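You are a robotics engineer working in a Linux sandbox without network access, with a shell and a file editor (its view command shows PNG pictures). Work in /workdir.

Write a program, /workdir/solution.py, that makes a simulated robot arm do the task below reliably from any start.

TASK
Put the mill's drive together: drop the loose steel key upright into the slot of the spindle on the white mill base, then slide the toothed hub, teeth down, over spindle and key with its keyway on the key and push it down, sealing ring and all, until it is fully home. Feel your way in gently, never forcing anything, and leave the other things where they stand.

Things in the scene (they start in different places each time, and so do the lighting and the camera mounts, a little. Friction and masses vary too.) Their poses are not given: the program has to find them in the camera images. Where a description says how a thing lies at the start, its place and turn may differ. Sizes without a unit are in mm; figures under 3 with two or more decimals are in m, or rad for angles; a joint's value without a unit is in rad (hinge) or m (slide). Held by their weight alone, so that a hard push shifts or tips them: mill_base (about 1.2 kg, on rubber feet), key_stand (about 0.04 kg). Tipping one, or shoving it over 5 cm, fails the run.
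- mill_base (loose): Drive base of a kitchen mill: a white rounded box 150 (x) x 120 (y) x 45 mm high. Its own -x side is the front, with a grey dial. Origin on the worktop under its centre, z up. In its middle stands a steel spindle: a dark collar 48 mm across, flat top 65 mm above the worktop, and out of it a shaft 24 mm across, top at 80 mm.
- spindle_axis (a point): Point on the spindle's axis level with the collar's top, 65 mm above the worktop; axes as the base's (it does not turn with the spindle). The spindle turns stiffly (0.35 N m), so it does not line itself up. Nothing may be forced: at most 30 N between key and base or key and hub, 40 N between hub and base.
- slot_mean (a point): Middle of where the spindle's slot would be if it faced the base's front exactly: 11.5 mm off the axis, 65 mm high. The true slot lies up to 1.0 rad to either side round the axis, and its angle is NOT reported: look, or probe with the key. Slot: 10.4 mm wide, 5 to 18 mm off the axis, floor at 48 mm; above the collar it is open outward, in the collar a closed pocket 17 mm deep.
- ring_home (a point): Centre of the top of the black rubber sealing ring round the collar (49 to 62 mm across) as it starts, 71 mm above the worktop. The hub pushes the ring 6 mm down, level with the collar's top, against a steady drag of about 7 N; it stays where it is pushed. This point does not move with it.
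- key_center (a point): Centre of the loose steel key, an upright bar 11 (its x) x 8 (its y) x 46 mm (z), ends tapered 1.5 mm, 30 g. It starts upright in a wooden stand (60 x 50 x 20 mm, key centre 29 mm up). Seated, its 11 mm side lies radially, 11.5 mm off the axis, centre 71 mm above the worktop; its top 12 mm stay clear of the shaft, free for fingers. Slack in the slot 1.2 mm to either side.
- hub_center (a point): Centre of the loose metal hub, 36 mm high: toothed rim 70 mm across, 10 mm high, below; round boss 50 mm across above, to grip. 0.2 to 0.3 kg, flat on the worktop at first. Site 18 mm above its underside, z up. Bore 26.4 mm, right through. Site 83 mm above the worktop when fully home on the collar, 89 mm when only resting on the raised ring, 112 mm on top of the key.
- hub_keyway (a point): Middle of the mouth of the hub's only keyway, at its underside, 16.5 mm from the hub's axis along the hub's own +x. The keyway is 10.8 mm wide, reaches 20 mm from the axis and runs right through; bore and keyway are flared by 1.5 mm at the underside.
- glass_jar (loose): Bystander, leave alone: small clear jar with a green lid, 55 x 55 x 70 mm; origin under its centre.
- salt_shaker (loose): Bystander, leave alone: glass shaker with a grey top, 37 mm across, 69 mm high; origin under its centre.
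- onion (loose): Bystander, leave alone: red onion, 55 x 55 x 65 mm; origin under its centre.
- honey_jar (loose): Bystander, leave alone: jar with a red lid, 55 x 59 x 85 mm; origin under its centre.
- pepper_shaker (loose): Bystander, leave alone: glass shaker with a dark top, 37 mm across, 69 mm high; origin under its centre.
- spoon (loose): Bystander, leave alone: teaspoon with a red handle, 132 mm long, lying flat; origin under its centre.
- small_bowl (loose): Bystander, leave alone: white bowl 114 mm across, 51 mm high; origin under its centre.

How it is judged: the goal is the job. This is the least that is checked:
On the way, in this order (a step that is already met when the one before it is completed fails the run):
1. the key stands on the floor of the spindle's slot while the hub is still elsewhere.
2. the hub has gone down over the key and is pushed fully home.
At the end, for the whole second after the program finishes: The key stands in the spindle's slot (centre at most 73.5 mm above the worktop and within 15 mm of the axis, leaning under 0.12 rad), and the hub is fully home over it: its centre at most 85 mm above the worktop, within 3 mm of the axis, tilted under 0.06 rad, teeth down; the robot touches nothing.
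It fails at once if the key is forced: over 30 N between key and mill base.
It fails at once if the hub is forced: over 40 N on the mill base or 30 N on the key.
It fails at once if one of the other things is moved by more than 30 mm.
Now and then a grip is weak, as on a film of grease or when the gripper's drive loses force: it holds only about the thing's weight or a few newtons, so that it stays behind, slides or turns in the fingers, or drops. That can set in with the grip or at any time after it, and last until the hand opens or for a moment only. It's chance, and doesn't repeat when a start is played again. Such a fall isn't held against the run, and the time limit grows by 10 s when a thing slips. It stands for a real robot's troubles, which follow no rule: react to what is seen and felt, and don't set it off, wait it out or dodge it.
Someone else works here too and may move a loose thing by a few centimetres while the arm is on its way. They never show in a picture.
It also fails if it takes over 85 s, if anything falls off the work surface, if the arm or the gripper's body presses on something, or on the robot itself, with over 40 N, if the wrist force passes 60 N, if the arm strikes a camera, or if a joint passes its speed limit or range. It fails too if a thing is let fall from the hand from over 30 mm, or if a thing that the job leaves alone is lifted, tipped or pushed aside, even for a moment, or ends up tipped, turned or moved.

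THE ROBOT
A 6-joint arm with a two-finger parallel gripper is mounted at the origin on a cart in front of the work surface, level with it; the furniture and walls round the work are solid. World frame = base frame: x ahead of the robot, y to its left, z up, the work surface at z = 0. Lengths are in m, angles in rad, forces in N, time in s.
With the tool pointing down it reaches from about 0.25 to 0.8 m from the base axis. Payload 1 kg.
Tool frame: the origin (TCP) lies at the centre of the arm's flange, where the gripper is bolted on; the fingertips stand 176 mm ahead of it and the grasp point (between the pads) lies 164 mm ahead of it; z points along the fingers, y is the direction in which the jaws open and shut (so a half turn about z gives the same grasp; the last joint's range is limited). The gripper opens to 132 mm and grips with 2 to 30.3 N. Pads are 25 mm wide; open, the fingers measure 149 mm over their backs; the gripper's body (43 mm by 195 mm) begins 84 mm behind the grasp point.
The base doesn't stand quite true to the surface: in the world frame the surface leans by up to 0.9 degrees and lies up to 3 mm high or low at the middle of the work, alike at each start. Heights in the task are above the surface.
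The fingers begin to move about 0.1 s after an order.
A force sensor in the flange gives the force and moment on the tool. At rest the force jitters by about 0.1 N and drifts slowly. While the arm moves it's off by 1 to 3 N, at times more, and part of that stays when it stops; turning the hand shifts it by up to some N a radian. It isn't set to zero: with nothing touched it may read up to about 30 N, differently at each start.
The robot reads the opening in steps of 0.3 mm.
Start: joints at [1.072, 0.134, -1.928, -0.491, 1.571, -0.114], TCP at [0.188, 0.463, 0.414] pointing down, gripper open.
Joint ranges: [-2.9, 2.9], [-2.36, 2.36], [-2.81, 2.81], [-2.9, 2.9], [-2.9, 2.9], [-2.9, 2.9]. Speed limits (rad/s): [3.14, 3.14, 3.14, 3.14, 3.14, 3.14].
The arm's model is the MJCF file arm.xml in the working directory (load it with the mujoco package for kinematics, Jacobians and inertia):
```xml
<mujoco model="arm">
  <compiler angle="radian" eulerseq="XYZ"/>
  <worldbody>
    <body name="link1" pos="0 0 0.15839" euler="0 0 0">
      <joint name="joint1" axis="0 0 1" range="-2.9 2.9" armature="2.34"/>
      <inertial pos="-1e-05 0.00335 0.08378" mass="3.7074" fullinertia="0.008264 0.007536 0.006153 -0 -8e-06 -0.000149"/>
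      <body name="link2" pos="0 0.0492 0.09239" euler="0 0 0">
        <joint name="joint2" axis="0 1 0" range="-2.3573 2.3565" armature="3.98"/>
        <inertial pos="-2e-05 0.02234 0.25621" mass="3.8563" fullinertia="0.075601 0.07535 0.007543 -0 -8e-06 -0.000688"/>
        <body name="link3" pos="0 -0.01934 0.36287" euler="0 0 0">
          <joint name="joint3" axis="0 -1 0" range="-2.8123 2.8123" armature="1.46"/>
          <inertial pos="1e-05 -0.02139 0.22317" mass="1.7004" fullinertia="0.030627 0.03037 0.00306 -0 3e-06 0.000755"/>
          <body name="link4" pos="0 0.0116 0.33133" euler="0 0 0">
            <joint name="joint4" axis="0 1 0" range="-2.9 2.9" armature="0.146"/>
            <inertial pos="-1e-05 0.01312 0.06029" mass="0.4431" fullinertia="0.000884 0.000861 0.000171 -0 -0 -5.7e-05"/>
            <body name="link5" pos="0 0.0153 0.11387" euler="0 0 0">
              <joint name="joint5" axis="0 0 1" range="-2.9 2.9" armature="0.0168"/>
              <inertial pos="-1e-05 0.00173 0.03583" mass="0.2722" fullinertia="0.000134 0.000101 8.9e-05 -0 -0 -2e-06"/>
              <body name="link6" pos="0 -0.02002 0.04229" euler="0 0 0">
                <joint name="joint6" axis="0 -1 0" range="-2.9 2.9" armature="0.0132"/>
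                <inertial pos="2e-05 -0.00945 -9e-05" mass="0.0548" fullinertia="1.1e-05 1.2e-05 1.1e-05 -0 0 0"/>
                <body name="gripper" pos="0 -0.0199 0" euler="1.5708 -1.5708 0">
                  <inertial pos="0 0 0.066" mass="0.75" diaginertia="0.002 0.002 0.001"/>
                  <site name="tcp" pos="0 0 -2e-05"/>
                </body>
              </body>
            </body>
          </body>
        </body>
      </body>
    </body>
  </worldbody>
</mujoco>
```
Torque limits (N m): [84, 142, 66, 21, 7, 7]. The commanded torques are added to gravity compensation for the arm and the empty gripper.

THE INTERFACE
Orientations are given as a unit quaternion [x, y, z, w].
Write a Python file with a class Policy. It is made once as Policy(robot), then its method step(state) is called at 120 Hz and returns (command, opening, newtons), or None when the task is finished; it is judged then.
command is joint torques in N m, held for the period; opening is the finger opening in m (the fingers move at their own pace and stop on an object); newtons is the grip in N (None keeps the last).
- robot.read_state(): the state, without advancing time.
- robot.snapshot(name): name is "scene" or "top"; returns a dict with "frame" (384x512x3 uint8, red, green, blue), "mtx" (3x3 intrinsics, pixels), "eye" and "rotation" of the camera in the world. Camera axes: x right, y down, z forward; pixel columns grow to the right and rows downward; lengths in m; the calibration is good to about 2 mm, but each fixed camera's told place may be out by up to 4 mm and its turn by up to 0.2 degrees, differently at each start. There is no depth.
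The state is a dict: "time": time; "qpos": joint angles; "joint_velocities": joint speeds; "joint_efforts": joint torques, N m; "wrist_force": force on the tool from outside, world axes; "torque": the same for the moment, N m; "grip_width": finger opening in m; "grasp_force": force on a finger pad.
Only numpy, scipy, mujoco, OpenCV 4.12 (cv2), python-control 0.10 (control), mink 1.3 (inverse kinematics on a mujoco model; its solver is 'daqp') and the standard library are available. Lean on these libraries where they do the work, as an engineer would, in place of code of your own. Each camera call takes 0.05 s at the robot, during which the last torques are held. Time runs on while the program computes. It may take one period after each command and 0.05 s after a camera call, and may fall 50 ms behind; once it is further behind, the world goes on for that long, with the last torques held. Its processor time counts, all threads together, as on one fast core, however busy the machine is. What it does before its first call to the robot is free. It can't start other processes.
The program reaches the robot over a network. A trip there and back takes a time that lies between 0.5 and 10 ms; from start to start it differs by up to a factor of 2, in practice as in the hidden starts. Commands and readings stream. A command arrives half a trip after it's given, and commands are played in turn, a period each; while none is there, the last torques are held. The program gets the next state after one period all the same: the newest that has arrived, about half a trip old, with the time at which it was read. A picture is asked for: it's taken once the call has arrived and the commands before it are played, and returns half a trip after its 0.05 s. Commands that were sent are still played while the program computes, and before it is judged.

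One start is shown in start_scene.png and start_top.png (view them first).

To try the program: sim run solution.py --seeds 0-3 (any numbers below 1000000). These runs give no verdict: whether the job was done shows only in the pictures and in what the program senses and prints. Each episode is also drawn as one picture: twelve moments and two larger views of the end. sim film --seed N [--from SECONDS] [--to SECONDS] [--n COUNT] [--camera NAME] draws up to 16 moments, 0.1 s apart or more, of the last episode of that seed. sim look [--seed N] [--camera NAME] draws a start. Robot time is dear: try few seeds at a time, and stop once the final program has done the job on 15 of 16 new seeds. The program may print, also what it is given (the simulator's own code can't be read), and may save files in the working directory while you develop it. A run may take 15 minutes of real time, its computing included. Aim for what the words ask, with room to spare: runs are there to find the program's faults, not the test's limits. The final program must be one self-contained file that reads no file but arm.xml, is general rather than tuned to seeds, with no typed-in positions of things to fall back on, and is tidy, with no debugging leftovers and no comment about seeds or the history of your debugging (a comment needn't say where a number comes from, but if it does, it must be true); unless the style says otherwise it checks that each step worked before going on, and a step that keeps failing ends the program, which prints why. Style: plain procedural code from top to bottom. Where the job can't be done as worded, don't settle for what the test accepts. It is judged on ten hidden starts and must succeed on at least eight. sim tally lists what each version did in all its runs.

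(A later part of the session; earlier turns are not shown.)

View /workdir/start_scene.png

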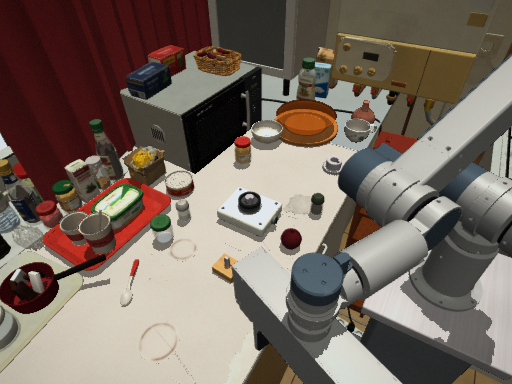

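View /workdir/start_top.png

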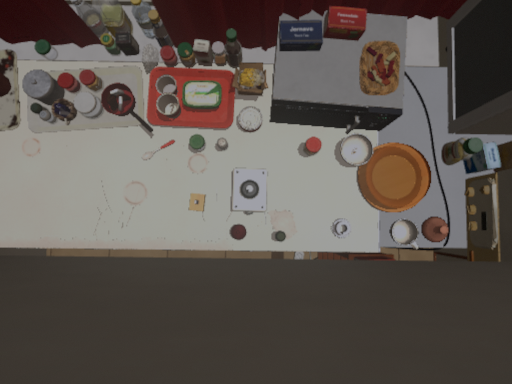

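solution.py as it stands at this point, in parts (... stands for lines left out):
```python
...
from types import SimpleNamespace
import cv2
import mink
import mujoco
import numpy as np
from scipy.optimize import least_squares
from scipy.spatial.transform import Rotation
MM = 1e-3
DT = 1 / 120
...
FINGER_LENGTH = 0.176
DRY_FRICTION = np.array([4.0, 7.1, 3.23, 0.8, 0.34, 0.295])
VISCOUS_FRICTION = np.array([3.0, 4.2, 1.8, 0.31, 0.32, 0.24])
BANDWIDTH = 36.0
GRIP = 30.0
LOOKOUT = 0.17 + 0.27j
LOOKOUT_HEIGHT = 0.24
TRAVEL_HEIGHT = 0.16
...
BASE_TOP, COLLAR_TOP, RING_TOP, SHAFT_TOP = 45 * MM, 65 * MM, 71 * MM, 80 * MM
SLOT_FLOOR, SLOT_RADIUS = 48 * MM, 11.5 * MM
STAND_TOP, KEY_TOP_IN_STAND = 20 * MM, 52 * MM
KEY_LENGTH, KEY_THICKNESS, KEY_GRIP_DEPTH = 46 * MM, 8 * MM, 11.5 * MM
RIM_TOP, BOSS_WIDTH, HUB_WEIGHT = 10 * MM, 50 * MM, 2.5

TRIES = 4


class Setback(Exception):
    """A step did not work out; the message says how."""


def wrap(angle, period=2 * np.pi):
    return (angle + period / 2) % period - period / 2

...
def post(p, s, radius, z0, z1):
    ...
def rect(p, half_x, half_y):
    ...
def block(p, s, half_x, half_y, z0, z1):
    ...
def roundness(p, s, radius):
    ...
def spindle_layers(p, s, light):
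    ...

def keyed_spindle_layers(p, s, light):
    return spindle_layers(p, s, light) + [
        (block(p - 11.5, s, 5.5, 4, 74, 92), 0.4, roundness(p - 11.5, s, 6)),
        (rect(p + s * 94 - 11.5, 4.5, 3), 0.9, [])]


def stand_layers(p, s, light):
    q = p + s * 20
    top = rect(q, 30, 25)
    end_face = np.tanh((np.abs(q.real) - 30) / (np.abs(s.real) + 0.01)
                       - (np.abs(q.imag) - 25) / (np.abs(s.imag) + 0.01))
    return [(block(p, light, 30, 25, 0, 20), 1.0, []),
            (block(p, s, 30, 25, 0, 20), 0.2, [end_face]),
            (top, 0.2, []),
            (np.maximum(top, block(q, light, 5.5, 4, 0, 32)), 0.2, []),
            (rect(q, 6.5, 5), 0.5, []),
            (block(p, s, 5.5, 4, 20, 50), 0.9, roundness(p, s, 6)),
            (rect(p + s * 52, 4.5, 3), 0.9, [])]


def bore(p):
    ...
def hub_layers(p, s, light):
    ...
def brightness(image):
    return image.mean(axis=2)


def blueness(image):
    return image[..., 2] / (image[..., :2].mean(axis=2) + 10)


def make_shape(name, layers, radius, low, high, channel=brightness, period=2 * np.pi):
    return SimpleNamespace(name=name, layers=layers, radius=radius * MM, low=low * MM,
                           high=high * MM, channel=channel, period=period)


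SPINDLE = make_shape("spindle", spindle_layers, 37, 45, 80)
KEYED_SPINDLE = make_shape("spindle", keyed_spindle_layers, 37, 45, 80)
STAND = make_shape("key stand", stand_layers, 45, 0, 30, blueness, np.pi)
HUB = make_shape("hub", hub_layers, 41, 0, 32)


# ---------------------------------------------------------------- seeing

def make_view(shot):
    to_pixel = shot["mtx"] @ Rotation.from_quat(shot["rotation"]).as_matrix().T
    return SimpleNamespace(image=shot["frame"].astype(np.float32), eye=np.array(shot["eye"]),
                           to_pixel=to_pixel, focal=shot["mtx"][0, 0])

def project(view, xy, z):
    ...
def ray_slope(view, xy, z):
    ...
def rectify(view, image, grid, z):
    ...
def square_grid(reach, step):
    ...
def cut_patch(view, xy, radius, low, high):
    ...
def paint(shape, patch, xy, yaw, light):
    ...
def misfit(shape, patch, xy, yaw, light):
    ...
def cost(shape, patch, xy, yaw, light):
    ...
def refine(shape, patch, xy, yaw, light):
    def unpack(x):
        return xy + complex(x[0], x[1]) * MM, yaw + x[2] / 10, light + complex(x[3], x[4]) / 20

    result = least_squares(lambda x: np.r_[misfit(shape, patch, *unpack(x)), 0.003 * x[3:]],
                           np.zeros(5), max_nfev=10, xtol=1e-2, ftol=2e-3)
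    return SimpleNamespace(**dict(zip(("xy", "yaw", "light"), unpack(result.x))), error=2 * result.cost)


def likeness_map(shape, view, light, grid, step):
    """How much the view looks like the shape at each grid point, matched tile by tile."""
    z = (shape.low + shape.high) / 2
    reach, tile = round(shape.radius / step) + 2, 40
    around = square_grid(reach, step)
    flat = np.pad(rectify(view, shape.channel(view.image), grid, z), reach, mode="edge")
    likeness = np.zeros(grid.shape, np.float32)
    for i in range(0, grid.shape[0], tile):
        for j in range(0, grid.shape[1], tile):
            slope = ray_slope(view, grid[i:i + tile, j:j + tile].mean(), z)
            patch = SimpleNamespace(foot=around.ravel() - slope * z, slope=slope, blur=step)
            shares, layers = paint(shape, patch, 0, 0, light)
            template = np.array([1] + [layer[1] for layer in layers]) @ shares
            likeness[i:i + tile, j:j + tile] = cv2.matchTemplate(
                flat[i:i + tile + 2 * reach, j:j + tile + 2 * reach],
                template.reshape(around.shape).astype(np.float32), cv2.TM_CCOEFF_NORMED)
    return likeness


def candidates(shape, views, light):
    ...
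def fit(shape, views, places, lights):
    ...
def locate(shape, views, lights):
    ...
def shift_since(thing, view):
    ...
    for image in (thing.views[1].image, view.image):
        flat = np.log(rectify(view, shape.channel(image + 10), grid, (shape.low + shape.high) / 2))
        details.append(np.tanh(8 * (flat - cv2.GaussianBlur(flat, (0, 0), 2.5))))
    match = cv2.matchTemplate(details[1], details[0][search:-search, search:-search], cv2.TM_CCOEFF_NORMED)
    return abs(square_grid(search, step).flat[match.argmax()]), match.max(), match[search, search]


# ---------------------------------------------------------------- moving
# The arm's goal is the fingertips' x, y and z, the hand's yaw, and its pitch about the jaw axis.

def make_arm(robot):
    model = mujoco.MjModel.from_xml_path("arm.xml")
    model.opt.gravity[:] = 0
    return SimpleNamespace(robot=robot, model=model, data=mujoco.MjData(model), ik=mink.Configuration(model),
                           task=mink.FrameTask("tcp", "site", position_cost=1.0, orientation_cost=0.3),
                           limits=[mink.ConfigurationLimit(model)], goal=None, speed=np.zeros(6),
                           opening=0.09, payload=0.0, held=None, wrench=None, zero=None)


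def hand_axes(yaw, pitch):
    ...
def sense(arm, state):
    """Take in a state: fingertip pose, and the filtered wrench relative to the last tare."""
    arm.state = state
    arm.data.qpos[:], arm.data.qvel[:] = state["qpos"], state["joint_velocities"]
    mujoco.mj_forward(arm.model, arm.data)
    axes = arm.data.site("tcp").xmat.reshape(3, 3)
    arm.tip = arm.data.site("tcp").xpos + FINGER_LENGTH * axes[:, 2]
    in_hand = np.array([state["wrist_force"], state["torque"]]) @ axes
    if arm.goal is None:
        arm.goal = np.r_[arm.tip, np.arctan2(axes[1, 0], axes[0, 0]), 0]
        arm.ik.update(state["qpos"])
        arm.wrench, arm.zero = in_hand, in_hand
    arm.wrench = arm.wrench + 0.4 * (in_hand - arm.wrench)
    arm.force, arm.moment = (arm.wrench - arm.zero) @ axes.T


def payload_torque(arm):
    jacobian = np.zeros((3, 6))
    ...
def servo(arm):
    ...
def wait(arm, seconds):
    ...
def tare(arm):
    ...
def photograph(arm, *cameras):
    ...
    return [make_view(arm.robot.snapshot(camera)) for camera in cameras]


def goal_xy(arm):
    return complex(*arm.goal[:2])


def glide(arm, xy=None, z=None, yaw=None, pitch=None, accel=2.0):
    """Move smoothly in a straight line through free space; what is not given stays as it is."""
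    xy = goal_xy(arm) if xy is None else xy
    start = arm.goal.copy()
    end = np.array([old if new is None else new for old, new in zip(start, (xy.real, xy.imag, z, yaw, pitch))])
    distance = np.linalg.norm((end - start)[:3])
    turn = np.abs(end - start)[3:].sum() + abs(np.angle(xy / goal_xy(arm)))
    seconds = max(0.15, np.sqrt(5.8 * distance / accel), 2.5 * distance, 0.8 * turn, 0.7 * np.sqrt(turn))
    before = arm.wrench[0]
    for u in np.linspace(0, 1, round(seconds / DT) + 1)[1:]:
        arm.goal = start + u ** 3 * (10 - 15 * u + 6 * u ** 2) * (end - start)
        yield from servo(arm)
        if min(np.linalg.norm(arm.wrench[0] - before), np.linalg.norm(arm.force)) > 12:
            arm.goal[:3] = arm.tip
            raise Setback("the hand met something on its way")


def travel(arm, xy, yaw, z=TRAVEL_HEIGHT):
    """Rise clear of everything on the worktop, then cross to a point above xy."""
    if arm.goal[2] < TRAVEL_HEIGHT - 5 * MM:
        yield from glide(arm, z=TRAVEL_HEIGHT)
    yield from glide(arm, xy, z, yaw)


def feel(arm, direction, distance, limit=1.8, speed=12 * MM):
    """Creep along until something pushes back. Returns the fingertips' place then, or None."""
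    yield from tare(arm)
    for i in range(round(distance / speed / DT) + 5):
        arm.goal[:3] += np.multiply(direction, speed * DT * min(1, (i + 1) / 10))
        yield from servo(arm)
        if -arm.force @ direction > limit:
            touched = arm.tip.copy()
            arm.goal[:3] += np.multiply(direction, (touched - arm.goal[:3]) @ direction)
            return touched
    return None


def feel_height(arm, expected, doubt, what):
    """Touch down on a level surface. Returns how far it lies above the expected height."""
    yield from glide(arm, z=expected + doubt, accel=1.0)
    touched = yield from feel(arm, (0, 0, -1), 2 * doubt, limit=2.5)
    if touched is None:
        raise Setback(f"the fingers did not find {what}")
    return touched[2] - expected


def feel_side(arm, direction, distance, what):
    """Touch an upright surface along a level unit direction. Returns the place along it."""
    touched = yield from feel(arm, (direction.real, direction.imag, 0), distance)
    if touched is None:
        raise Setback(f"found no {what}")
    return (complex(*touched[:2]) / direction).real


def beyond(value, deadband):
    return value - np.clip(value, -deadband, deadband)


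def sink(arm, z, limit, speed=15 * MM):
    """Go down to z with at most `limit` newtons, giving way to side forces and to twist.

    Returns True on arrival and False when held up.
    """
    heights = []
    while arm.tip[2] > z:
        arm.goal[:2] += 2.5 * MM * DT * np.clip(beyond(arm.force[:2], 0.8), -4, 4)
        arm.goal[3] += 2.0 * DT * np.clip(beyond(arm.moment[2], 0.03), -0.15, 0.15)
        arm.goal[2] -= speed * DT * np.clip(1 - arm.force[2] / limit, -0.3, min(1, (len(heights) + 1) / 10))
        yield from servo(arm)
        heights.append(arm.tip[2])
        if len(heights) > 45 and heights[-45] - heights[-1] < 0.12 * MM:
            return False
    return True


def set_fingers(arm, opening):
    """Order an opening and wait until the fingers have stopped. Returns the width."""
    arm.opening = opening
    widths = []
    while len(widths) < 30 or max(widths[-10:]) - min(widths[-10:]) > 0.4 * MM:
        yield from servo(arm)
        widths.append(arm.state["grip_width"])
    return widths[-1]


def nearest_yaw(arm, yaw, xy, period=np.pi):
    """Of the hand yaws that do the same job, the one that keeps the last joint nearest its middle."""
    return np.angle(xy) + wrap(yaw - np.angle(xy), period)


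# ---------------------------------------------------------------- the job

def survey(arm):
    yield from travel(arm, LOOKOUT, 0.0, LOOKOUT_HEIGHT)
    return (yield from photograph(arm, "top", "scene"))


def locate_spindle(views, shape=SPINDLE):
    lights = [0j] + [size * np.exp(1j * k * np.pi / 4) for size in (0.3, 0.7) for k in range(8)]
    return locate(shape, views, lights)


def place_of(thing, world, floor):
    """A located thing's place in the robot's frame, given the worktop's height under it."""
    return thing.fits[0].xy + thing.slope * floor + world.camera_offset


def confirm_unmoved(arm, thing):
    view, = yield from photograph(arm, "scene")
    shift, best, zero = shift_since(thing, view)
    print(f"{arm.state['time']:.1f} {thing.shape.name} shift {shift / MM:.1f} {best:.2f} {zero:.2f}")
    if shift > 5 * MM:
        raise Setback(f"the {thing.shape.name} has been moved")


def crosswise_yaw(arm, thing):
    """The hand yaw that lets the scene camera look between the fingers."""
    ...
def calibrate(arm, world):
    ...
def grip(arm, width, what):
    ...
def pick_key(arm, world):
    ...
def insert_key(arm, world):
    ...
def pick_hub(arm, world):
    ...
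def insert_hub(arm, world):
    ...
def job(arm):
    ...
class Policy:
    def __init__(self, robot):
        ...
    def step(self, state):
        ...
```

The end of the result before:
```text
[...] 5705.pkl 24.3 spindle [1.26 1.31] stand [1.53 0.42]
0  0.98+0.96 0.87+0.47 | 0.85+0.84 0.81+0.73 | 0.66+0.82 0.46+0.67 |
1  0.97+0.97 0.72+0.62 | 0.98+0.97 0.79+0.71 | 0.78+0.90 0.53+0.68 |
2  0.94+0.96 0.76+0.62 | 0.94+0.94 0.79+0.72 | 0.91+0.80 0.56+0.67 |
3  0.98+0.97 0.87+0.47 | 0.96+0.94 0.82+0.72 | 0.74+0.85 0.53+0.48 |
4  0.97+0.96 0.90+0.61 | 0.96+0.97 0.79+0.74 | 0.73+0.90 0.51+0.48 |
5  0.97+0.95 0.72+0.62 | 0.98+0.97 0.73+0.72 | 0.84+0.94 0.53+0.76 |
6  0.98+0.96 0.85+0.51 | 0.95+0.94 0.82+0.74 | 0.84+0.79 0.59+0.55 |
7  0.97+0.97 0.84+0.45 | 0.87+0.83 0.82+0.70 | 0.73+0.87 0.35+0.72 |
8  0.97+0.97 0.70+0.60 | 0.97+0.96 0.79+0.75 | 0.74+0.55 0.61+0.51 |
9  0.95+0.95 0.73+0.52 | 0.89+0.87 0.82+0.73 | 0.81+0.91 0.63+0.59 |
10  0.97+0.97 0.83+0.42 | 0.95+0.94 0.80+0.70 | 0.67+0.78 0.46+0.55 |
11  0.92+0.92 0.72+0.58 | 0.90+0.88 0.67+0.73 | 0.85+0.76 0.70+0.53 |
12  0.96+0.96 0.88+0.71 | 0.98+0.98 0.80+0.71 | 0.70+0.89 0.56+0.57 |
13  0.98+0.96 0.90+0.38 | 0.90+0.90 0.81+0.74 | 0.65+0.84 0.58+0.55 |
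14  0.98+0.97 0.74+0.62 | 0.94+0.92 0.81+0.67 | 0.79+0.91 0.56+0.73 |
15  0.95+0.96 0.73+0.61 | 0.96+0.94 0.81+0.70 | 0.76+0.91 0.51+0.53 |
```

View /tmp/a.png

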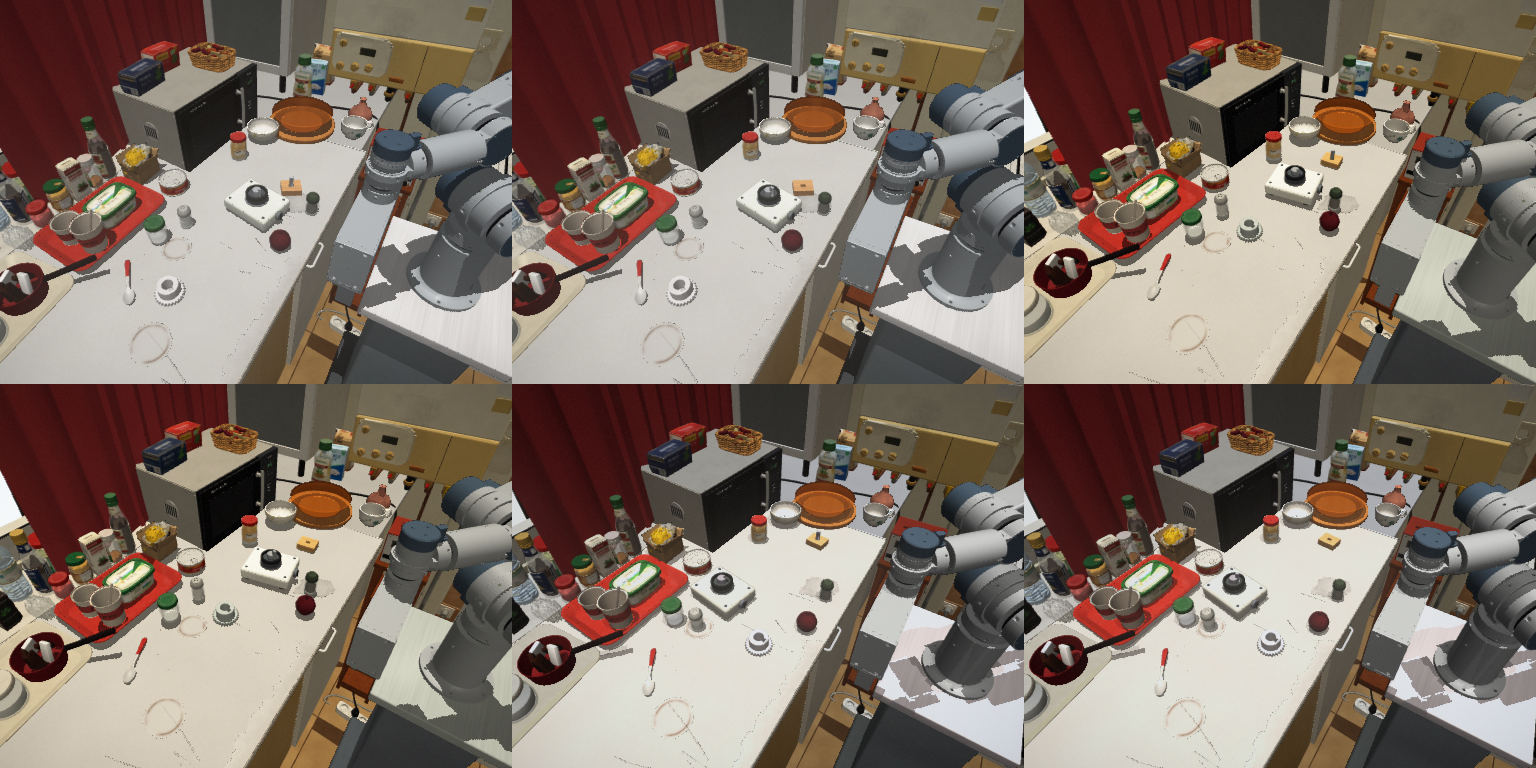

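```bash
cd /workdir; cp solution.py dev/v1.py; python - <<'E'
s=open('solution.py').read()
def sub(a,b):
    global s
    assert s.count(a)==1,(s.count(a),a); s=s.replace(a,b)
def between(a,b,new):
    global s
    i=s.index(a);j=s.index(b,i);s=s[:i]+new+s[j:]

between('LOOKOUT = ','class Setback','''PAD_WIDTH = 25 * MM
LOOKOUTS = (0.17 + 0.27j, 0.17 - 0.27j)
LOOKOUT_HEIGHT = 0.24
TRAVEL_HEIGHT = 0.14

# The parts, with heights above the worktop. The base's top is as the fingertips feel it.
BASE_TOP, COLLAR_TOP, RING_TOP, SHAFT_TOP = 44.2 * MM, 65 * MM, 71 * MM, 80 * MM
RING_WIDTH, SLOT_FLOOR, SLOT_RADIUS = 62 * MM, 48 * MM, 11.5 * MM
STAND_TOP, KEY_FOOT_IN_STAND = 20 * MM, 6 * MM
KEY_LENGTH, KEY_WIDTH, KEY_THICKNESS = 46 * MM, 11 * MM, 8 * MM
KEY_HANG = KEY_LENGTH - 11.5 * MM  # how far the held key reaches below the fingertips
RIM_TOP, BOSS_WIDTH, HUB_WEIGHT = 10 * MM, 50 * MM, 2.5
HUB_HANG = RIM_TOP + 1 * MM
RIM_OPENING = 60 * MM  # the fingertips pass the boss and land on the rim

TRIES = 6
LAST_TRY_BY = 78.0


''')
sub('''def stand_layers(p, s, light):''','''def empty_stand_layers(p, s, light):''')
sub('''            (rect(q, 6.5, 5), 0.5, []),
            (block(p, s, 5.5, 4, 20, 50), 0.9, roundness(p, s, 6)),
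            (rect(p + s * 52, 4.5, 3), 0.9, [])]
''','''            (rect(q, 6.5, 5), 0.5, [])]


def stand_layers(p, s, light):
    return empty_stand_layers(p, s, light) + [
        (block(p, s, 5.5, 4, 20, 50), 0.9, roundness(p, s, 6)),
        (rect(p + s * 52, 4.5, 3), 0.9, [])]


def lying_key_layers(p, s, light):
    return [(block(p, light, 23, 5, 0, 9), 0.7, []),
            (block(p, s, 23, 5, 0, 9), 0.5, []),
            (rect(p + s * 9, 22, 5), 0.9, [])]
''')
between('def make_shape','# ---------------------------------------------------------------- seeing','''def make_shape(name, layers, radius, low, high, likeness=None, channel=brightness, period=2 * np.pi):
    """A shape seen within a cylinder; `likeness` is the least match that counts as a sighting."""
    return SimpleNamespace(name=name, layers=layers, radius=radius * MM, low=low * MM, high=high * MM,
                           likeness=likeness, channel=channel, period=period)


SPINDLE = make_shape("spindle", spindle_layers, 37, 45, 80, 1.65)
KEYED_SPINDLE = make_shape("spindle", keyed_spindle_layers, 37, 45, 80, 1.65)
STAND = make_shape("key stand", stand_layers, 45, 0, 30, 1.55, blueness, np.pi)
EMPTY_STAND = make_shape("key stand", empty_stand_layers, 45, 0, 30, 1.55, blueness, np.pi)
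LYING_KEY = make_shape("fallen key", lying_key_layers, 31, 0, 9, period=np.pi)
HUB = make_shape("hub", hub_layers, 41, 0, 32, 1.2)
ANY_LIGHT = [0j] + [size * np.exp(1j * k * np.pi / 4) for size in (0.3, 0.7) for k in range(8)]

# The places within the arm's reach that are searched.
GRID_STEP = 3 * MM
GRID = np.arange(0.27, 0.75, GRID_STEP)[:, None] + 1j * np.arange(-0.54, 0.54, GRID_STEP)


''')
between('def likeness_map','# ---------------------------------------------------------------- moving','''def likeness_map(shape, view, light):
    """How much the view looks like the shape at each grid point, matched tile by tile."""
    z = (shape.low + shape.high) / 2
    reach, tile = round(shape.radius / GRID_STEP) + 2, 40
    around = square_grid(reach, GRID_STEP)
    flat = np.pad(rectify(view, shape.channel(view.image), GRID, z), reach, mode="edge")
    likeness = np.zeros(GRID.shape, np.float32)
    for i in range(0, GRID.shape[0], tile):
        for j in range(0, GRID.shape[1], tile):
            slope = ray_slope(view, GRID[i:i + tile, j:j + tile].mean(), z)
            patch = SimpleNamespace(foot=around.ravel() - slope * z, slope=slope, blur=GRID_STEP)
            shares, layers = paint(shape, patch, 0, 0, light)
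            template = np.array([1] + [layer[1] for layer in layers]) @ shares
            likeness[i:i + tile, j:j + tile] = cv2.matchTemplate(
                flat[i:i + tile + 2 * reach, j:j + tile + 2 * reach],
                template.reshape(around.shape).astype(np.float32), cv2.TM_CCOEFF_NORMED)
    return likeness


def change_map(view, earlier):
    """How much the worktop has changed since an earlier view, on a logarithmic scale."""
    ratio = np.log((view.image + 20) / (earlier.image + 20))
    ratio -= cv2.blur(ratio, (41, 41))
    change = rectify(view, np.abs(ratio).mean(axis=2), GRID, LYING_KEY.high / 2)
    return np.log(cv2.GaussianBlur(change, (0, 0), 2.5))


def peaks(top_map, scene_map, spacing):
    """The three best places in two maps that may be a little apart: score and place in each."""
    slack = 4
    total = top_map + cv2.dilate(scene_map, np.ones((2 * slack + 1,) * 2))
    total[np.abs(GRID) > 0.8] = -np.inf
    for _ in range(3):
        best = GRID.flat[total.argmax()]
        near = np.abs(GRID - best) < (slack + 1) * GRID_STEP
        yield total.max(), [best, GRID[near][scene_map[near].argmax()]]
        total[np.abs(GRID - best) < spacing] = -np.inf


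def fit(shape, views, places, lights):
    """Fit the shape in both views, which share their vote on the yaw."""
    patches = [cut_patch(view, xy, shape.radius, shape.low, shape.high) for view, xy in zip(views, places)]
    light = min(lights, key=lambda light: cost(shape, patches[0], places[0], 0, light))
    yaws = np.linspace(0, shape.period, 18, endpoint=False)
    fits = [SimpleNamespace(xy=xy, light=light) for xy in places]
    for _ in range(2):
        costs = [[cost(shape, patch, f.xy, yaw, f.light) for yaw in yaws] for patch, f in zip(patches, fits)]
        yaw = yaws[np.log(costs).sum(axis=0).argmin()]
        fits = [refine(shape, patch, f.xy, yaw, f.light) for patch, f in zip(patches, fits)]
    errors = np.array([f.error for f in fits])
    return SimpleNamespace(shape=shape, views=views, places=[f.xy for f in fits], errors=errors, fits=fits,
                           yaw=np.average([f.yaw for f in fits], weights=np.maximum(errors, 0.1) ** -2),
                           light=fits[0].light, slope=ray_slope(views[0], fits[0].xy, shape.high))


def locate(shape, views, lights):
    """Find a thing that stands on the worktop. Returns None if it is not to be seen."""
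    maps = [likeness_map(shape, view, np.mean(lights)) for view in views]
    for likeness, places in peaks(*maps, shape.radius):
        if likeness > shape.likeness:
            thing = fit(shape, views, places, lights)
            if np.all(thing.errors < (0.22, 0.5)) and abs(thing.places[0] - thing.places[1]) < 22 * MM:
                return thing
    return None


def holds_key(stand):
    empty = fit(EMPTY_STAND, stand.views, stand.places, [stand.light])
    return empty.errors[1] > 1.3 * stand.errors[1]


def raised(view, level):
    """The view with heights counted from the given level."""
    return SimpleNamespace(**{**vars(view), "eye": view.eye - (0, 0, level)})


def locate_fallen_key(views, earlier_views, light):
    """Look for the key where the pictures have changed: on the worktop, the stand or the base."""
    spots = []
    for level in (0.0, STAND_TOP, BASE_TOP):
        maps = [change_map(raised(view, level), earlier) for view, earlier in zip(views, earlier_views)]
        spots += [(score, level, places) for score, places in peaks(*maps, LYING_KEY.radius)]
    found = []
    for _, level, places in sorted(spots, key=lambda spot: -spot[0])[:5]:
        key = fit(LYING_KEY, [raised(view, level) for view in views], places, [light])
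        key.level = level
        found.append(key)
    key = min(found, key=lambda key: key.errors.sum() + abs(key.places[0] - key.places[1]) / 0.1)
    return key if key.errors.sum() < 0.9 else None


def is_still_there(thing, view):
    """Whether the scene camera still shows a thing where it was located."""
    step, search = 2 * MM, 30
    shape = thing.shape
    grid = thing.places[1] + square_grid(round(shape.radius / step) + search, step)
    details = []
    for image in (thing.views[1].image, view.image):
        flat = np.log(rectify(view, shape.channel(image + 10), grid, (shape.low + shape.high) / 2))
        details.append(np.tanh(8 * (flat - cv2.GaussianBlur(flat, (0, 0), 2.5))))
    match = cv2.matchTemplate(details[1], details[0][search:-search, search:-search], cv2.TM_CCOEFF_NORMED)
    return abs(square_grid(search, step).flat[match.argmax()]) < 3 * MM


''')
sub('''opening=0.09, payload=0.0, held=None, wrench=None, zero=None)''','''opening=0.09, payload=0.0, held_width=None, wrench=None, zero=None)''')
sub('''    arm.force, arm.moment = (arm.wrench - arm.zero) @ axes.T
''','''    arm.force, arm.moment = (arm.wrench - arm.zero) @ axes.T
    # A real side force shows in the moment too; drift and off-centre pushes show in only one.
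    by_moment = np.array([-arm.moment[1], arm.moment[0]]) / 0.2
    arm.force[:2] = np.median([arm.force[:2], by_moment, np.zeros(2)], axis=0)
''')
between('def glide(','def beyond(','''def glide(arm, xy=None, z=None, yaw=None, pitch=None, accel=2.0):
    """Move smoothly in a straight line through free space; what is not given stays as it is."""
    xy = goal_xy(arm) if xy is None else xy
    start = arm.goal.copy()
    end = np.array([old if new is None else new for old, new in zip(start, (xy.real, xy.imag, z, yaw, pitch))])
    distance = np.linalg.norm((end - start)[:3])
    turn = np.abs(end - start)[3:].sum() + abs(np.angle(xy / goal_xy(arm)))
    seconds = max(0.15, np.sqrt(5.8 * distance / accel), 2.5 * distance, 0.85 * turn, 0.7 * np.sqrt(turn))
    before = arm.wrench[0]
    for u in np.linspace(0, 1, round(seconds / DT) + 1)[1:]:
        progress = u ** 3 * (10 - 15 * u + 6 * u ** 2)
        arm.goal = start + progress * (end - start)
        yield from servo(arm)
        if np.linalg.norm(arm.wrench[0] - before) > 10 + 12 * turn * progress:
            arm.goal[:3] = arm.tip
            raise Setback("the hand met something on its way")


def back_off(arm, distance):
    """Take the load off a contact below the hand by rising from where the fingertips are."""
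    for z in np.linspace(arm.goal[2], arm.tip[2] + distance, 20):
        arm.goal[2] = z
        yield from servo(arm)


def travel(arm, xy, yaw, z=TRAVEL_HEIGHT, accel=2.0):
    """Rise clear of everything on the worktop, then cross to a point above xy."""
    if arm.goal[2] < TRAVEL_HEIGHT - 1 * MM:
        yield from glide(arm, z=TRAVEL_HEIGHT, accel=accel)
    yield from glide(arm, xy, z, yaw, 0.0, accel)


def feel(arm, direction, distance, what, limit=3.5, speed=12 * MM):
    """Creep along until the wrist or a bare pad feels something. Returns the fingertips' place."""
    yield from tare(arm)
    for i in range(round(distance / speed / DT) + 5):
        arm.goal[:3] += np.multiply(direction, speed * DT * min(1, (i + 1) / 10))
        yield from servo(arm)
        pad_touches = arm.held_width is None and arm.state["grasp_force"] > 1.0
        if pad_touches or -arm.force @ direction > limit:
            arm.goal[:3] += np.multiply(direction, (arm.tip - arm.goal[:3]) @ direction)
            return arm.tip
    raise Setback(f"could not feel {what}")


def feel_height(arm, expected, doubt, what):
    """Touch down on a level surface. Returns how far it lies above the expected height."""
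    yield from glide(arm, z=expected + doubt, accel=1.0)
    touched = yield from feel(arm, (0, 0, -1), 2 * doubt, what)
    return touched[2] - expected


def feel_side(arm, direction, distance, what, limit=3.5):
    """Touch an upright surface along a level unit direction. Returns the place along it."""
    touched = yield from feel(arm, (direction.real, direction.imag, 0), distance, what, limit)
    return (complex(*touched[:2]) / direction).real


''')
between('def sink(','def nearest_yaw','''def sink(arm, z, limit, speed=15 * MM):
    """Go down to z with at most `limit` newtons, giving way to side forces and to twist.

    Returns True on arrival and False when held up.
    """
    heights = []
    while arm.tip[2] > z:
        arm.goal[:2] += 3 * MM * DT * np.clip(beyond(arm.force[:2], 0.5), -4, 4)
        arm.goal[3] += 2.0 * DT * np.clip(beyond(arm.moment[2], 0.03), -0.15, 0.15)
        arm.goal[2] -= speed * DT * np.clip(1 - arm.force[2] / limit, -0.3, min(1, (len(heights) + 1) / 10))
        yield from servo(arm)
        heights.append(arm.tip[2])
        if len(heights) > 45 and heights[-45] - heights[-1] < 0.12 * MM:
            return False
    return True


def set_fingers(arm, opening):
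    """Order an opening and wait until the fingers have stopped. Returns the width."""
    arm.opening = opening
    widths = []
    while len(widths) < 35 or max(widths[-10:]) - min(widths[-10:]) > 0.4 * MM:
        yield from servo(arm)
        widths.append(arm.state["grip_width"])
    return widths[-1]


def grip(arm, widths, what):
    """Close on a thing that measures one of the given widths, and return that width."""
    found = yield from set_fingers(arm, 0.0)
    width = min(widths, key=lambda width: abs(width - found))
    if abs(found - width) > 1.5 * MM or arm.state["grasp_force"] < GRIP / 2:
        force = arm.state["grasp_force"]
        yield from release(arm, width + 14 * MM)
        raise Setback(f"bad grip on the {what}: {found / MM:.1f} mm wide, {force:.0f} N")
    arm.held_width = width
    return width


def release(arm, opening):
    arm.held_width, arm.payload = None, 0.0
    yield from set_fingers(arm, opening)


def is_holding(arm):
    return arm.held_width is not None and arm.state["grip_width"] > arm.held_width - 3 * MM


def check_hold(arm, what):
    if not is_holding(arm):
        raise Setback(f"the {what} slipped out of the fingers")


''')
sub('def nearest_yaw(arm, yaw,','def nearest_yaw(yaw,')
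between('def survey(arm)','class Policy','''def survey(arm, world):
    """Look at the worktop with the arm out of the way."""
    yield from travel(arm, LOOKOUTS[world.lookout], 0.0, LOOKOUT_HEIGHT)
    world.views = yield from photograph(arm, "top", "scene")


def must_see(world, thing, name):
    """Insist on a sighting; failing that, the next survey is made with the arm elsewhere."""
    if thing is None:
        world.lookout = 1 - world.lookout
        raise Setback(f"the {name} is not to be seen")
    return thing


def place_of(thing, world, floor):
    """A located thing's place in the robot's frame, given the worktop's height under it."""
    return thing.places[0] + thing.slope * floor + world.camera_offset


def spindle_axis(world):
    return place_of(world.spindle, world, world.floor)


def confirm_unmoved(arm, world, thing):
    """Check that nobody has moved the thing while the arm was on its way."""
    if abs(thing.places[0] - world.doubted) < 3 * MM:
        return  # the last alarm was false: the survey after it found the thing in the same place
    view, = yield from photograph(arm, "scene")
    if not is_still_there(thing, view):
        world.doubted = thing.places[0]
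        raise Setback(f"the {thing.shape.name} has been moved")


def crosswise_yaw(thing):
    """The hand yaw that lets the scene camera look between the fingers."""
    xy = thing.places[0]
    return nearest_yaw(np.angle(ray_slope(thing.views[1], xy, 0)), xy)


def calibrate(arm, world):
    """Touch the base's top and the ring's four sides, to tie the top camera to the robot."""
    centre, yaw = spindle_axis(world), crosswise_yaw(world.spindle)
    gap = 12 * MM
    arm.opening = RING_WIDTH + 2 * gap
    yield from travel(arm, centre, yaw, 0.12)
    yield from confirm_unmoved(arm, world, world.spindle)
    world.floor = yield from feel_height(arm, BASE_TOP, 8 * MM, "the base's top")
    yield from glide(arm, z=world.floor + 58 * MM)
    for turn in (0, np.pi / 2):
        yield from glide(arm, centre, yaw=yaw + turn)
        jaws = 1j * np.exp(1j * (yaw + turn))
        near = yield from feel_side(arm, jaws, 2 * gap, "the ring")
        yield from glide(arm, goal_xy(arm) - jaws * (2 * gap - 4 * MM))
        far = yield from feel_side(arm, -jaws, 8 * MM, "the ring")
        print(f"#{arm.state['time']:.1f} ring {(86 * MM - near - far) / MM:.2f}")
        if abs(near + far - 2 * gap) > 3.5 * MM:
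            raise Setback("what the fingers felt is not the ring's width")
        centre += jaws * ((near - far) / 2 - (centre / jaws).real)
    yield from glide(arm, centre)
    world.camera_offset += centre - spindle_axis(world)
    world.calibrated = True
    print("#floor", world.floor, "offset", np.round(world.camera_offset / MM, 1), "centre", np.round(centre, 4))


def take_key_from_stand(arm, world):
    stand = world.stand
    xy = place_of(stand, world, world.floor)
    arm.opening = 26 * MM
    yield from travel(arm, xy, nearest_yaw(stand.yaw, xy))
    yield from glide(arm, z=world.floor + 0.08)
    yield from confirm_unmoved(arm, world, stand)
    floor = world.floor + (yield from feel_height(arm, world.floor + STAND_TOP, 8 * MM, "the key stand"))
    yield from glide(arm, place_of(stand, world, floor), floor + KEY_FOOT_IN_STAND + KEY_HANG)
    yield from lift_key(arm, world)


def lift_key(arm, world):
    yield from grip(arm, [KEY_THICKNESS], "key")
    world.picked_at = arm.goal.copy()
    yield from glide(arm, z=arm.goal[2] + 18 * MM, accel=0.4)
    yield from wait(arm, 0.1)
    check_hold(arm, "key")


def stand_key_up(arm, world, key):
    """Take a lying key with the hand tilted, swing it upright and stand it on the base's top."""
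    tilt, floor = np.radians(25), world.floor + key.level
    middle = place_of(key, world, world.floor)
    yaw = nearest_yaw(key.yaw, middle)
    along = np.exp(1j * yaw)
    side = 1 if ((spindle_axis(world) - middle) / along).real < 0 else -1  # the hand leans away from the base
    foot = middle - side * along * KEY_LENGTH / 2
    corner_drop = PAD_WIDTH / 2 * np.sin(tilt)
    arm.opening = 28 * MM
    yield from travel(arm, middle + side * along * 5 * MM, yaw)
    yield from glide(arm, pitch=side * tilt)
    floor += yield from feel_height(arm, floor + corner_drop, 8 * MM, "what the key lies on")
    yield from back_off(arm, 0.8 * MM)
    width = yield from grip(arm, [KEY_THICKNESS, KEY_WIDTH], "fallen key")
    axis_height = floor + (KEY_THICKNESS + KEY_WIDTH - width) / 2
    foot_in_hand = (np.array([foot.real, foot.imag, axis_height]) - arm.tip) @ hand_axes(*arm.goal[3:])
    foot_in_hand[1] = 0.0
    print("#fallen", np.round(middle, 4), key.level, key.errors, floor, width, foot_in_hand)

    # The hand ends up leaning to the left, square to the arm, where the wrist stays high.
    heading = np.angle(spindle_axis(world)) + np.pi / 2 + 0.35
    perch = spindle_axis(world) + 44 * MM * np.exp(1j * heading)
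    yaw, pitch = heading - np.pi * (side > 0), side * (tilt - np.pi / 2)
    reach = hand_axes(yaw, pitch) @ foot_in_hand
    yield from glide(arm, z=TRAVEL_HEIGHT, accel=1.0)
    check_hold(arm, "key")
    yield from glide(arm, perch - complex(*reach[:2]), yaw=yaw, pitch=0.0, accel=1.0)
    yield from glide(arm, pitch=pitch)
    check_hold(arm, "key")
    rise = yield from feel_height(arm, world.floor + BASE_TOP - reach[2], 9 * MM, "the base under the key")
    print("#perch", rise)
    yield from release(arm, 28 * MM)
    yield from glide(arm, z=TRAVEL_HEIGHT, accel=1.0)
    yield from glide(arm, pitch=0.0)
    world.perch = perch, nearest_yaw(yaw + np.pi / 2 * (width == KEY_WIDTH), perch)


def take_key_from_perch(arm, world):
    arm.opening = 24 * MM
    yield from travel(arm, *world.perch)
    yield from glide(arm, z=world.floor + BASE_TOP + KEY_HANG, accel=0.5)
    yield from lift_key(arm, world)


def fetch_key(arm, world):
    """Get the key into the fingers from wherever it is. Returns False if it is nowhere in sight."""
    world.stand = must_see(world, locate(STAND, world.views, [world.spindle.light]), "key stand")
    if world.views_with_key is None or holds_key(world.stand):
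        world.views_with_key = world.views
        yield from take_key_from_stand(arm, world)
        return True
    key = locate_fallen_key(world.views, world.views_with_key, world.spindle.light)
    if key is not None:
        yield from stand_key_up(arm, world, key)
    elif world.perch is None:
        return False
    yield from take_key_from_perch(arm, world)
    return True


def insert_key(arm, world):
    """Lower the key into the slot, centre it between the walls and set it on the floor."""
    axis, angle = spindle_axis(world), world.spindle.yaw
    tips = world.floor + KEY_HANG  # the fingertips' height, less that of the key's foot
    yaw = nearest_yaw(angle, axis)
    yield from travel(arm, axis + SLOT_RADIUS * np.exp(1j * angle), yaw, accel=1.2)
    check_hold(arm, "key")
    world.perch = None
    yield from confirm_unmoved(arm, world, world.spindle)
    above = tips + SHAFT_TOP + 12 * MM  # allows for a key that has slid down in the fingers
    for turn, shift in ((0, 0), (0, 3.5), (0.3, 2), (-0.3, 2), (0.6, 2), (-0.6, 2)):
        outward = np.exp(1j * (angle + turn))
        yield from glide(arm, axis + (SLOT_RADIUS + shift * MM) * outward, above, yaw + turn, accel=1.0)
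        yield from tare(arm)
        yield from sink(arm, tips + RING_TOP + 1 * MM, 5)
        check_hold(arm, "key")
        if arm.tip[2] < tips + SHAFT_TOP - 2.5 * MM:
            break
        print("#blocked", (arm.tip[2] - tips) / MM)
        yield from back_off(arm, 3 * MM)
        above = arm.goal[2]
    else:
        raise Setback("the key did not find the slot")
    yield from back_off(arm, 1 * MM)
    if shift:
        yield from feel_side(arm, -outward, 9 * MM, "the slot's back wall", 1.5)
        yield from glide(arm, goal_xy(arm) + 1.2 * MM * outward)
    left = yield from feel_side(arm, 1j * outward, 6 * MM, "the slot's wall", 1.5)
    yield from glide(arm, goal_xy(arm) - 1.5j * MM * outward)
    right = yield from feel_side(arm, -1j * outward, 6 * MM, "the slot's wall", 1.5)
    turn += ((left - right) / 2 - (axis / outward).imag) / (9 * MM)
    print(f"#{arm.state['time']:.1f} play {(left + right) / MM:.2f} turn {turn:.3f} true {angle + turn:.3f}",
          [round(float(wrap(f.yaw - angle - turn)), 3) for f in world.spindle.fits])
    radius = ((goal_xy(arm) - axis) / outward).real
    world.slot_angle = angle + turn
    yield from glide(arm, axis + radius * np.exp(1j * world.slot_angle), yaw=yaw + turn)
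    yield from tare(arm)
    yield from sink(arm, tips + SLOT_FLOOR - 1.5 * MM, 5)
    print(f"#{arm.state['time']:.1f} key bottom", (arm.tip[2] - tips) / MM, arm.force.round(1))
    if is_holding(arm) and arm.tip[2] > tips + COLLAR_TOP - 4 * MM:
        raise Setback("the key did not enter the collar's pocket")
    yield from back_off(arm, 0.2 * MM)
    yield from release(arm, 22 * MM)


def check_key_seated(arm, world):
    """Feel for the key's top with the fingers nearly shut."""
    top = world.floor + SLOT_FLOOR + KEY_LENGTH
    xy = spindle_axis(world) + SLOT_RADIUS * np.exp(1j * world.slot_angle)
    if abs(goal_xy(arm) - xy) > 10 * MM:
        yield from travel(arm, xy, nearest_yaw(world.slot_angle, xy))
    yield from glide(arm, z=top + 22 * MM)
    yield from set_fingers(arm, 1 * MM)
    yield from tare(arm)
    yield from sink(arm, top - 4 * MM, 4, speed=20 * MM)
    error = arm.tip[2] - top
    print(f"#{arm.state['time']:.1f} key top {error / MM:.2f}")
    yield from back_off(arm, 2 * MM)
    if abs(error) > 1.5 * MM:
        raise Setback("the key is not in the slot" if error < 0 else "the key stands too high in the slot")
    world.key_seated = True


def take_hub(arm, world):
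    hub = must_see(world, locate(HUB, world.views, [world.spindle.light]), "hub")
    xy, yaw = place_of(hub, world, world.floor), crosswise_yaw(hub)
    world.keyway_in_hand = hub.yaw - yaw
    arm.opening = RIM_OPENING
    yield from travel(arm, xy, yaw)
    yield from glide(arm, z=world.floor + 0.065)
    yield from confirm_unmoved(arm, world, hub)
    floor = world.floor + (yield from feel_height(arm, world.floor + RIM_TOP, 8 * MM, "the hub's rim"))
    print("#hub", np.round(xy, 4), floor, hub.errors.round(2), [round(float(wrap(f.yaw - hub.yaw)), 3) for f in hub.fits])
    yield from back_off(arm, HUB_HANG - RIM_TOP)
    yield from glide(arm, place_of(hub, world, floor), floor + HUB_HANG)
    yield from grip(arm, [BOSS_WIDTH], "hub")
    world.picked_at = arm.goal.copy()
    arm.payload = HUB_WEIGHT
    yield from glide(arm, z=arm.goal[2] + 30 * MM, accel=0.6)
    yield from wait(arm, 0.1)
    check_hold(arm, "hub")


def lower_hub(arm, world):
    """Slide the hub over key and shaft until it presses on the ring."""
    axis = spindle_axis(world)
    tips = world.floor + HUB_HANG  # the fingertips' height, less that of the hub's underside
    yaw = nearest_yaw(world.slot_angle - world.keyway_in_hand, axis, 2 * np.pi)
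    yaw = np.clip(yaw, np.angle(axis) - 2.85, np.angle(axis) + 2.85)
    yield from travel(arm, axis, yaw, accel=1.2)
    check_hold(arm, "hub")
    yield from confirm_unmoved(arm, world, world.spindle)
    above = tips + SLOT_FLOOR + KEY_LENGTH + 20 * MM  # allows for a hub that has slid down
    for turn, shift in ((0, 0), (0.3, 0), (-0.3, 0), (0, 3), (0, -3)):
        yield from glide(arm, axis + shift * MM * np.exp(1j * yaw), above, yaw + turn, accel=1.0)
        yield from tare(arm)
        if not (yield from sink(arm, tips + RING_TOP + 2 * MM, 6, speed=18 * MM)):
            held_at = arm.tip[2]
            print("#blocked", (arm.tip[2] - tips) / MM)
        check_hold(arm, "hub")
        if arm.tip[2] < tips + SHAFT_TOP - 3 * MM:
            break
        if (yield from sink(arm, held_at - 4 * MM, 12)):
            break  # it was the ring, met early by a hub that hangs low
        yield from back_off(arm, 3 * MM)
        above = arm.goal[2]
    else:
        raise Setback("the hub did not go over key and shaft")
    yield from sink(arm, tips + COLLAR_TOP - 3 * MM, 14)
    print(f"#{arm.state['time']:.1f} hub bottom", (arm.tip[2] - tips) / MM, arm.force.round(1), np.round((goal_xy(arm) - axis) / np.exp(1j * yaw) / MM, 1), arm.goal[3] - yaw)
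    yield from back_off(arm, 0.2 * MM)
    yield from release(arm, RIM_OPENING)


def press_hub_home(arm, world):
    """Press on the rim with open fingers, which both seats the hub and measures its height."""
    tips = world.floor + RIM_TOP
    yield from tare(arm)
    yield from sink(arm, tips + RING_TOP + 1 * MM, 6)
    if arm.tip[2] < tips + RING_TOP + 3 * MM:
        yield from sink(arm, tips + COLLAR_TOP - 3 * MM, 15)
    error = arm.tip[2] - tips - COLLAR_TOP
    print(f"#{arm.state['time']:.1f} hub height {error / MM:.2f}")
    yield from back_off(arm, 1 * MM)
    if error > 1.2 * MM:
        yield from grip(arm, [BOSS_WIDTH], "hub")
        arm.payload = HUB_WEIGHT
    if abs(error) > 1.2 * MM:
        raise Setback(f"the hub's rim is felt {error / MM:+.1f} mm from home")


def put_back(arm, world):
    """After a setback, set down what is still in the fingers where it was picked up."""
    if is_holding(arm) and abs(arm.goal[4]) < 0.01:
        x, y, z, yaw, _ = world.picked_at
        yield from back_off(arm, 1 * MM)
        yield from travel(arm, complex(x, y), yaw, accel=1.2)
        yield from glide(arm, z=z + 28 * MM, accel=1.0)
        yield from tare(arm)
        yield from sink(arm, z - 1 * MM, 4, speed=20 * MM)
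        yield from release(arm, arm.held_width + 14 * MM)
    arm.held_width, arm.payload = None, 0.0
    yield from back_off(arm, 1 * MM)


def relocate_spindle(world):
    """Update the spindle from the last survey. Returns False if it is not to be seen."""
    spindle = locate(KEYED_SPINDLE if world.key_seated else SPINDLE, world.views, ANY_LIGHT)
    if spindle is None:
        return False
    if world.spindle is None or abs(spindle.places[0] - world.spindle.places[0]) > 3 * MM:
        world.slot_angle = spindle.yaw
    world.spindle = spindle
    return True


def assemble(arm, world):
    """One try at the job, which skips what is already done."""
    yield from survey(arm, world)
    spindle_seen = relocate_spindle(world)
    if not world.key_seated:
        must_see(world, spindle_seen or None, "spindle")
        if not world.calibrated:
            yield from calibrate(arm, world)
        if (yield from fetch_key(arm, world)):
            yield from insert_key(arm, world)
        yield from check_key_seated(arm, world)
        yield from survey(arm, world)
        spindle_seen = must_see(world, relocate_spindle(world) or None, "spindle")
    if spindle_seen:
        yield from take_hub(arm, world)
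        yield from lower_hub(arm, world)
    else:  # the hub has been left on the spindle and hides it
        arm.opening = RIM_OPENING
        yield from travel(arm, spindle_axis(world), crosswise_yaw(world.spindle))
    yield from press_hub_home(arm, world)
    yield from glide(arm, z=TRAVEL_HEIGHT, accel=1.0)


def job(arm):
    world = SimpleNamespace(lookout=0, views=None, views_with_key=None, doubted=np.inf, calibrated=False,
                            camera_offset=0j, floor=0.0, spindle=None, slot_angle=None, stand=None,
                            perch=None, picked_at=None, keyway_in_hand=None, key_seated=False)
    for attempt in range(1, TRIES + 1):
        try:
            if attempt > 1:
                yield from put_back(arm, world)
            yield from assemble(arm, world)
        except Setback as setback:
            print(f"Try {attempt} failed at {arm.state['time']:.1f} s: {setback}.")
            if attempt == TRIES or arm.state["time"] > LAST_TRY_BY:
                print(f"Giving up: {setback}.")
                break
        else:
            print("The key is seated and the hub is home.")
            break
    yield from wait(arm, 0.1)
    yield payload_torque(arm), arm.opening, GRIP


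''')
open('solution.py','w').write(s)
E
cat > dev/iktest.py <<'E'
import sys;sys.path.insert(0,'.')
from solution import *
np.set_printoptions(precision=2,suppress=True)
def settle(a,goal):
    s=a.goal.copy()
    for u in np.linspace(0,1,120):
        a.goal=s+u*(goal-s);next(servo(a))
    a.data.qpos[:]=a.ik.q;mujoco.mj_forward(a.model,a.data);return a.ik.q,a.data.body('link4').xpos,a.data.body('link6').xpos
for axis in(.45-.07j,.45+.12j,.63-.07j,.63+.12j):
  for side in(1,-1):
    a=make_arm(None);sense(a,dict(qpos=np.array([1.072,.134,-1.928,-.491,1.571,-.114]),joint_velocities=np.zeros(6),wrist_force=np.zeros(3),torque=np.zeros(3)))
    h=np.angle(axis)+np.pi/2+.35;p=axis+.055*np.exp(1j*h);yaw=h-np.pi*(side>0)
    settle(a,np.array([p.real,p.imag,.14,yaw,0]));print(axis,side,*settle(a,np.array([p.real,p.imag,.074,yaw,side*-np.radians(65)])))
E
python dev/iktest.py
```

```text
(0.45-0.07j) 1 [ 0.28  0.72 -2.29 -1.26  0.44  1.78] [0.26 0.12 0.19] [0.4  0.16 0.16]
(0.45-0.07j) -1 [ 0.28  0.72 -2.29 -1.26  0.44 -1.37] [0.26 0.12 0.19] [0.4  0.16 0.16]
(0.45+0.12j) 1 [ 0.69  0.74 -2.27 -1.27  0.44  1.75] [0.2  0.22 0.19] [0.32 0.31 0.16]
(0.45+0.12j) -1 [ 0.69  0.74 -2.27 -1.27  0.44 -1.39] [0.2  0.22 0.19] [0.32 0.31 0.16]
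(0.63-0.07j) 1 [ 0.2   0.98 -1.74 -1.23  0.44  1.48] [0.42 0.13 0.15] [0.57 0.16 0.16]
(0.63-0.07j) -1 [ 0.2   0.98 -1.74 -1.23  0.44 -1.66] [0.42 0.13 0.15] [0.57 0.16 0.16]
(0.63+0.12j) 1 [ 0.5   0.99 -1.71 -1.22  0.44  1.47] [0.37 0.25 0.15] [0.51 0.32 0.16]
(0.63+0.12j) -1 [ 0.5   0.99 -1.71 -1.22  0.44 -1.67] [0.37 0.25 0.15] [0.51 0.32 0.16]
```

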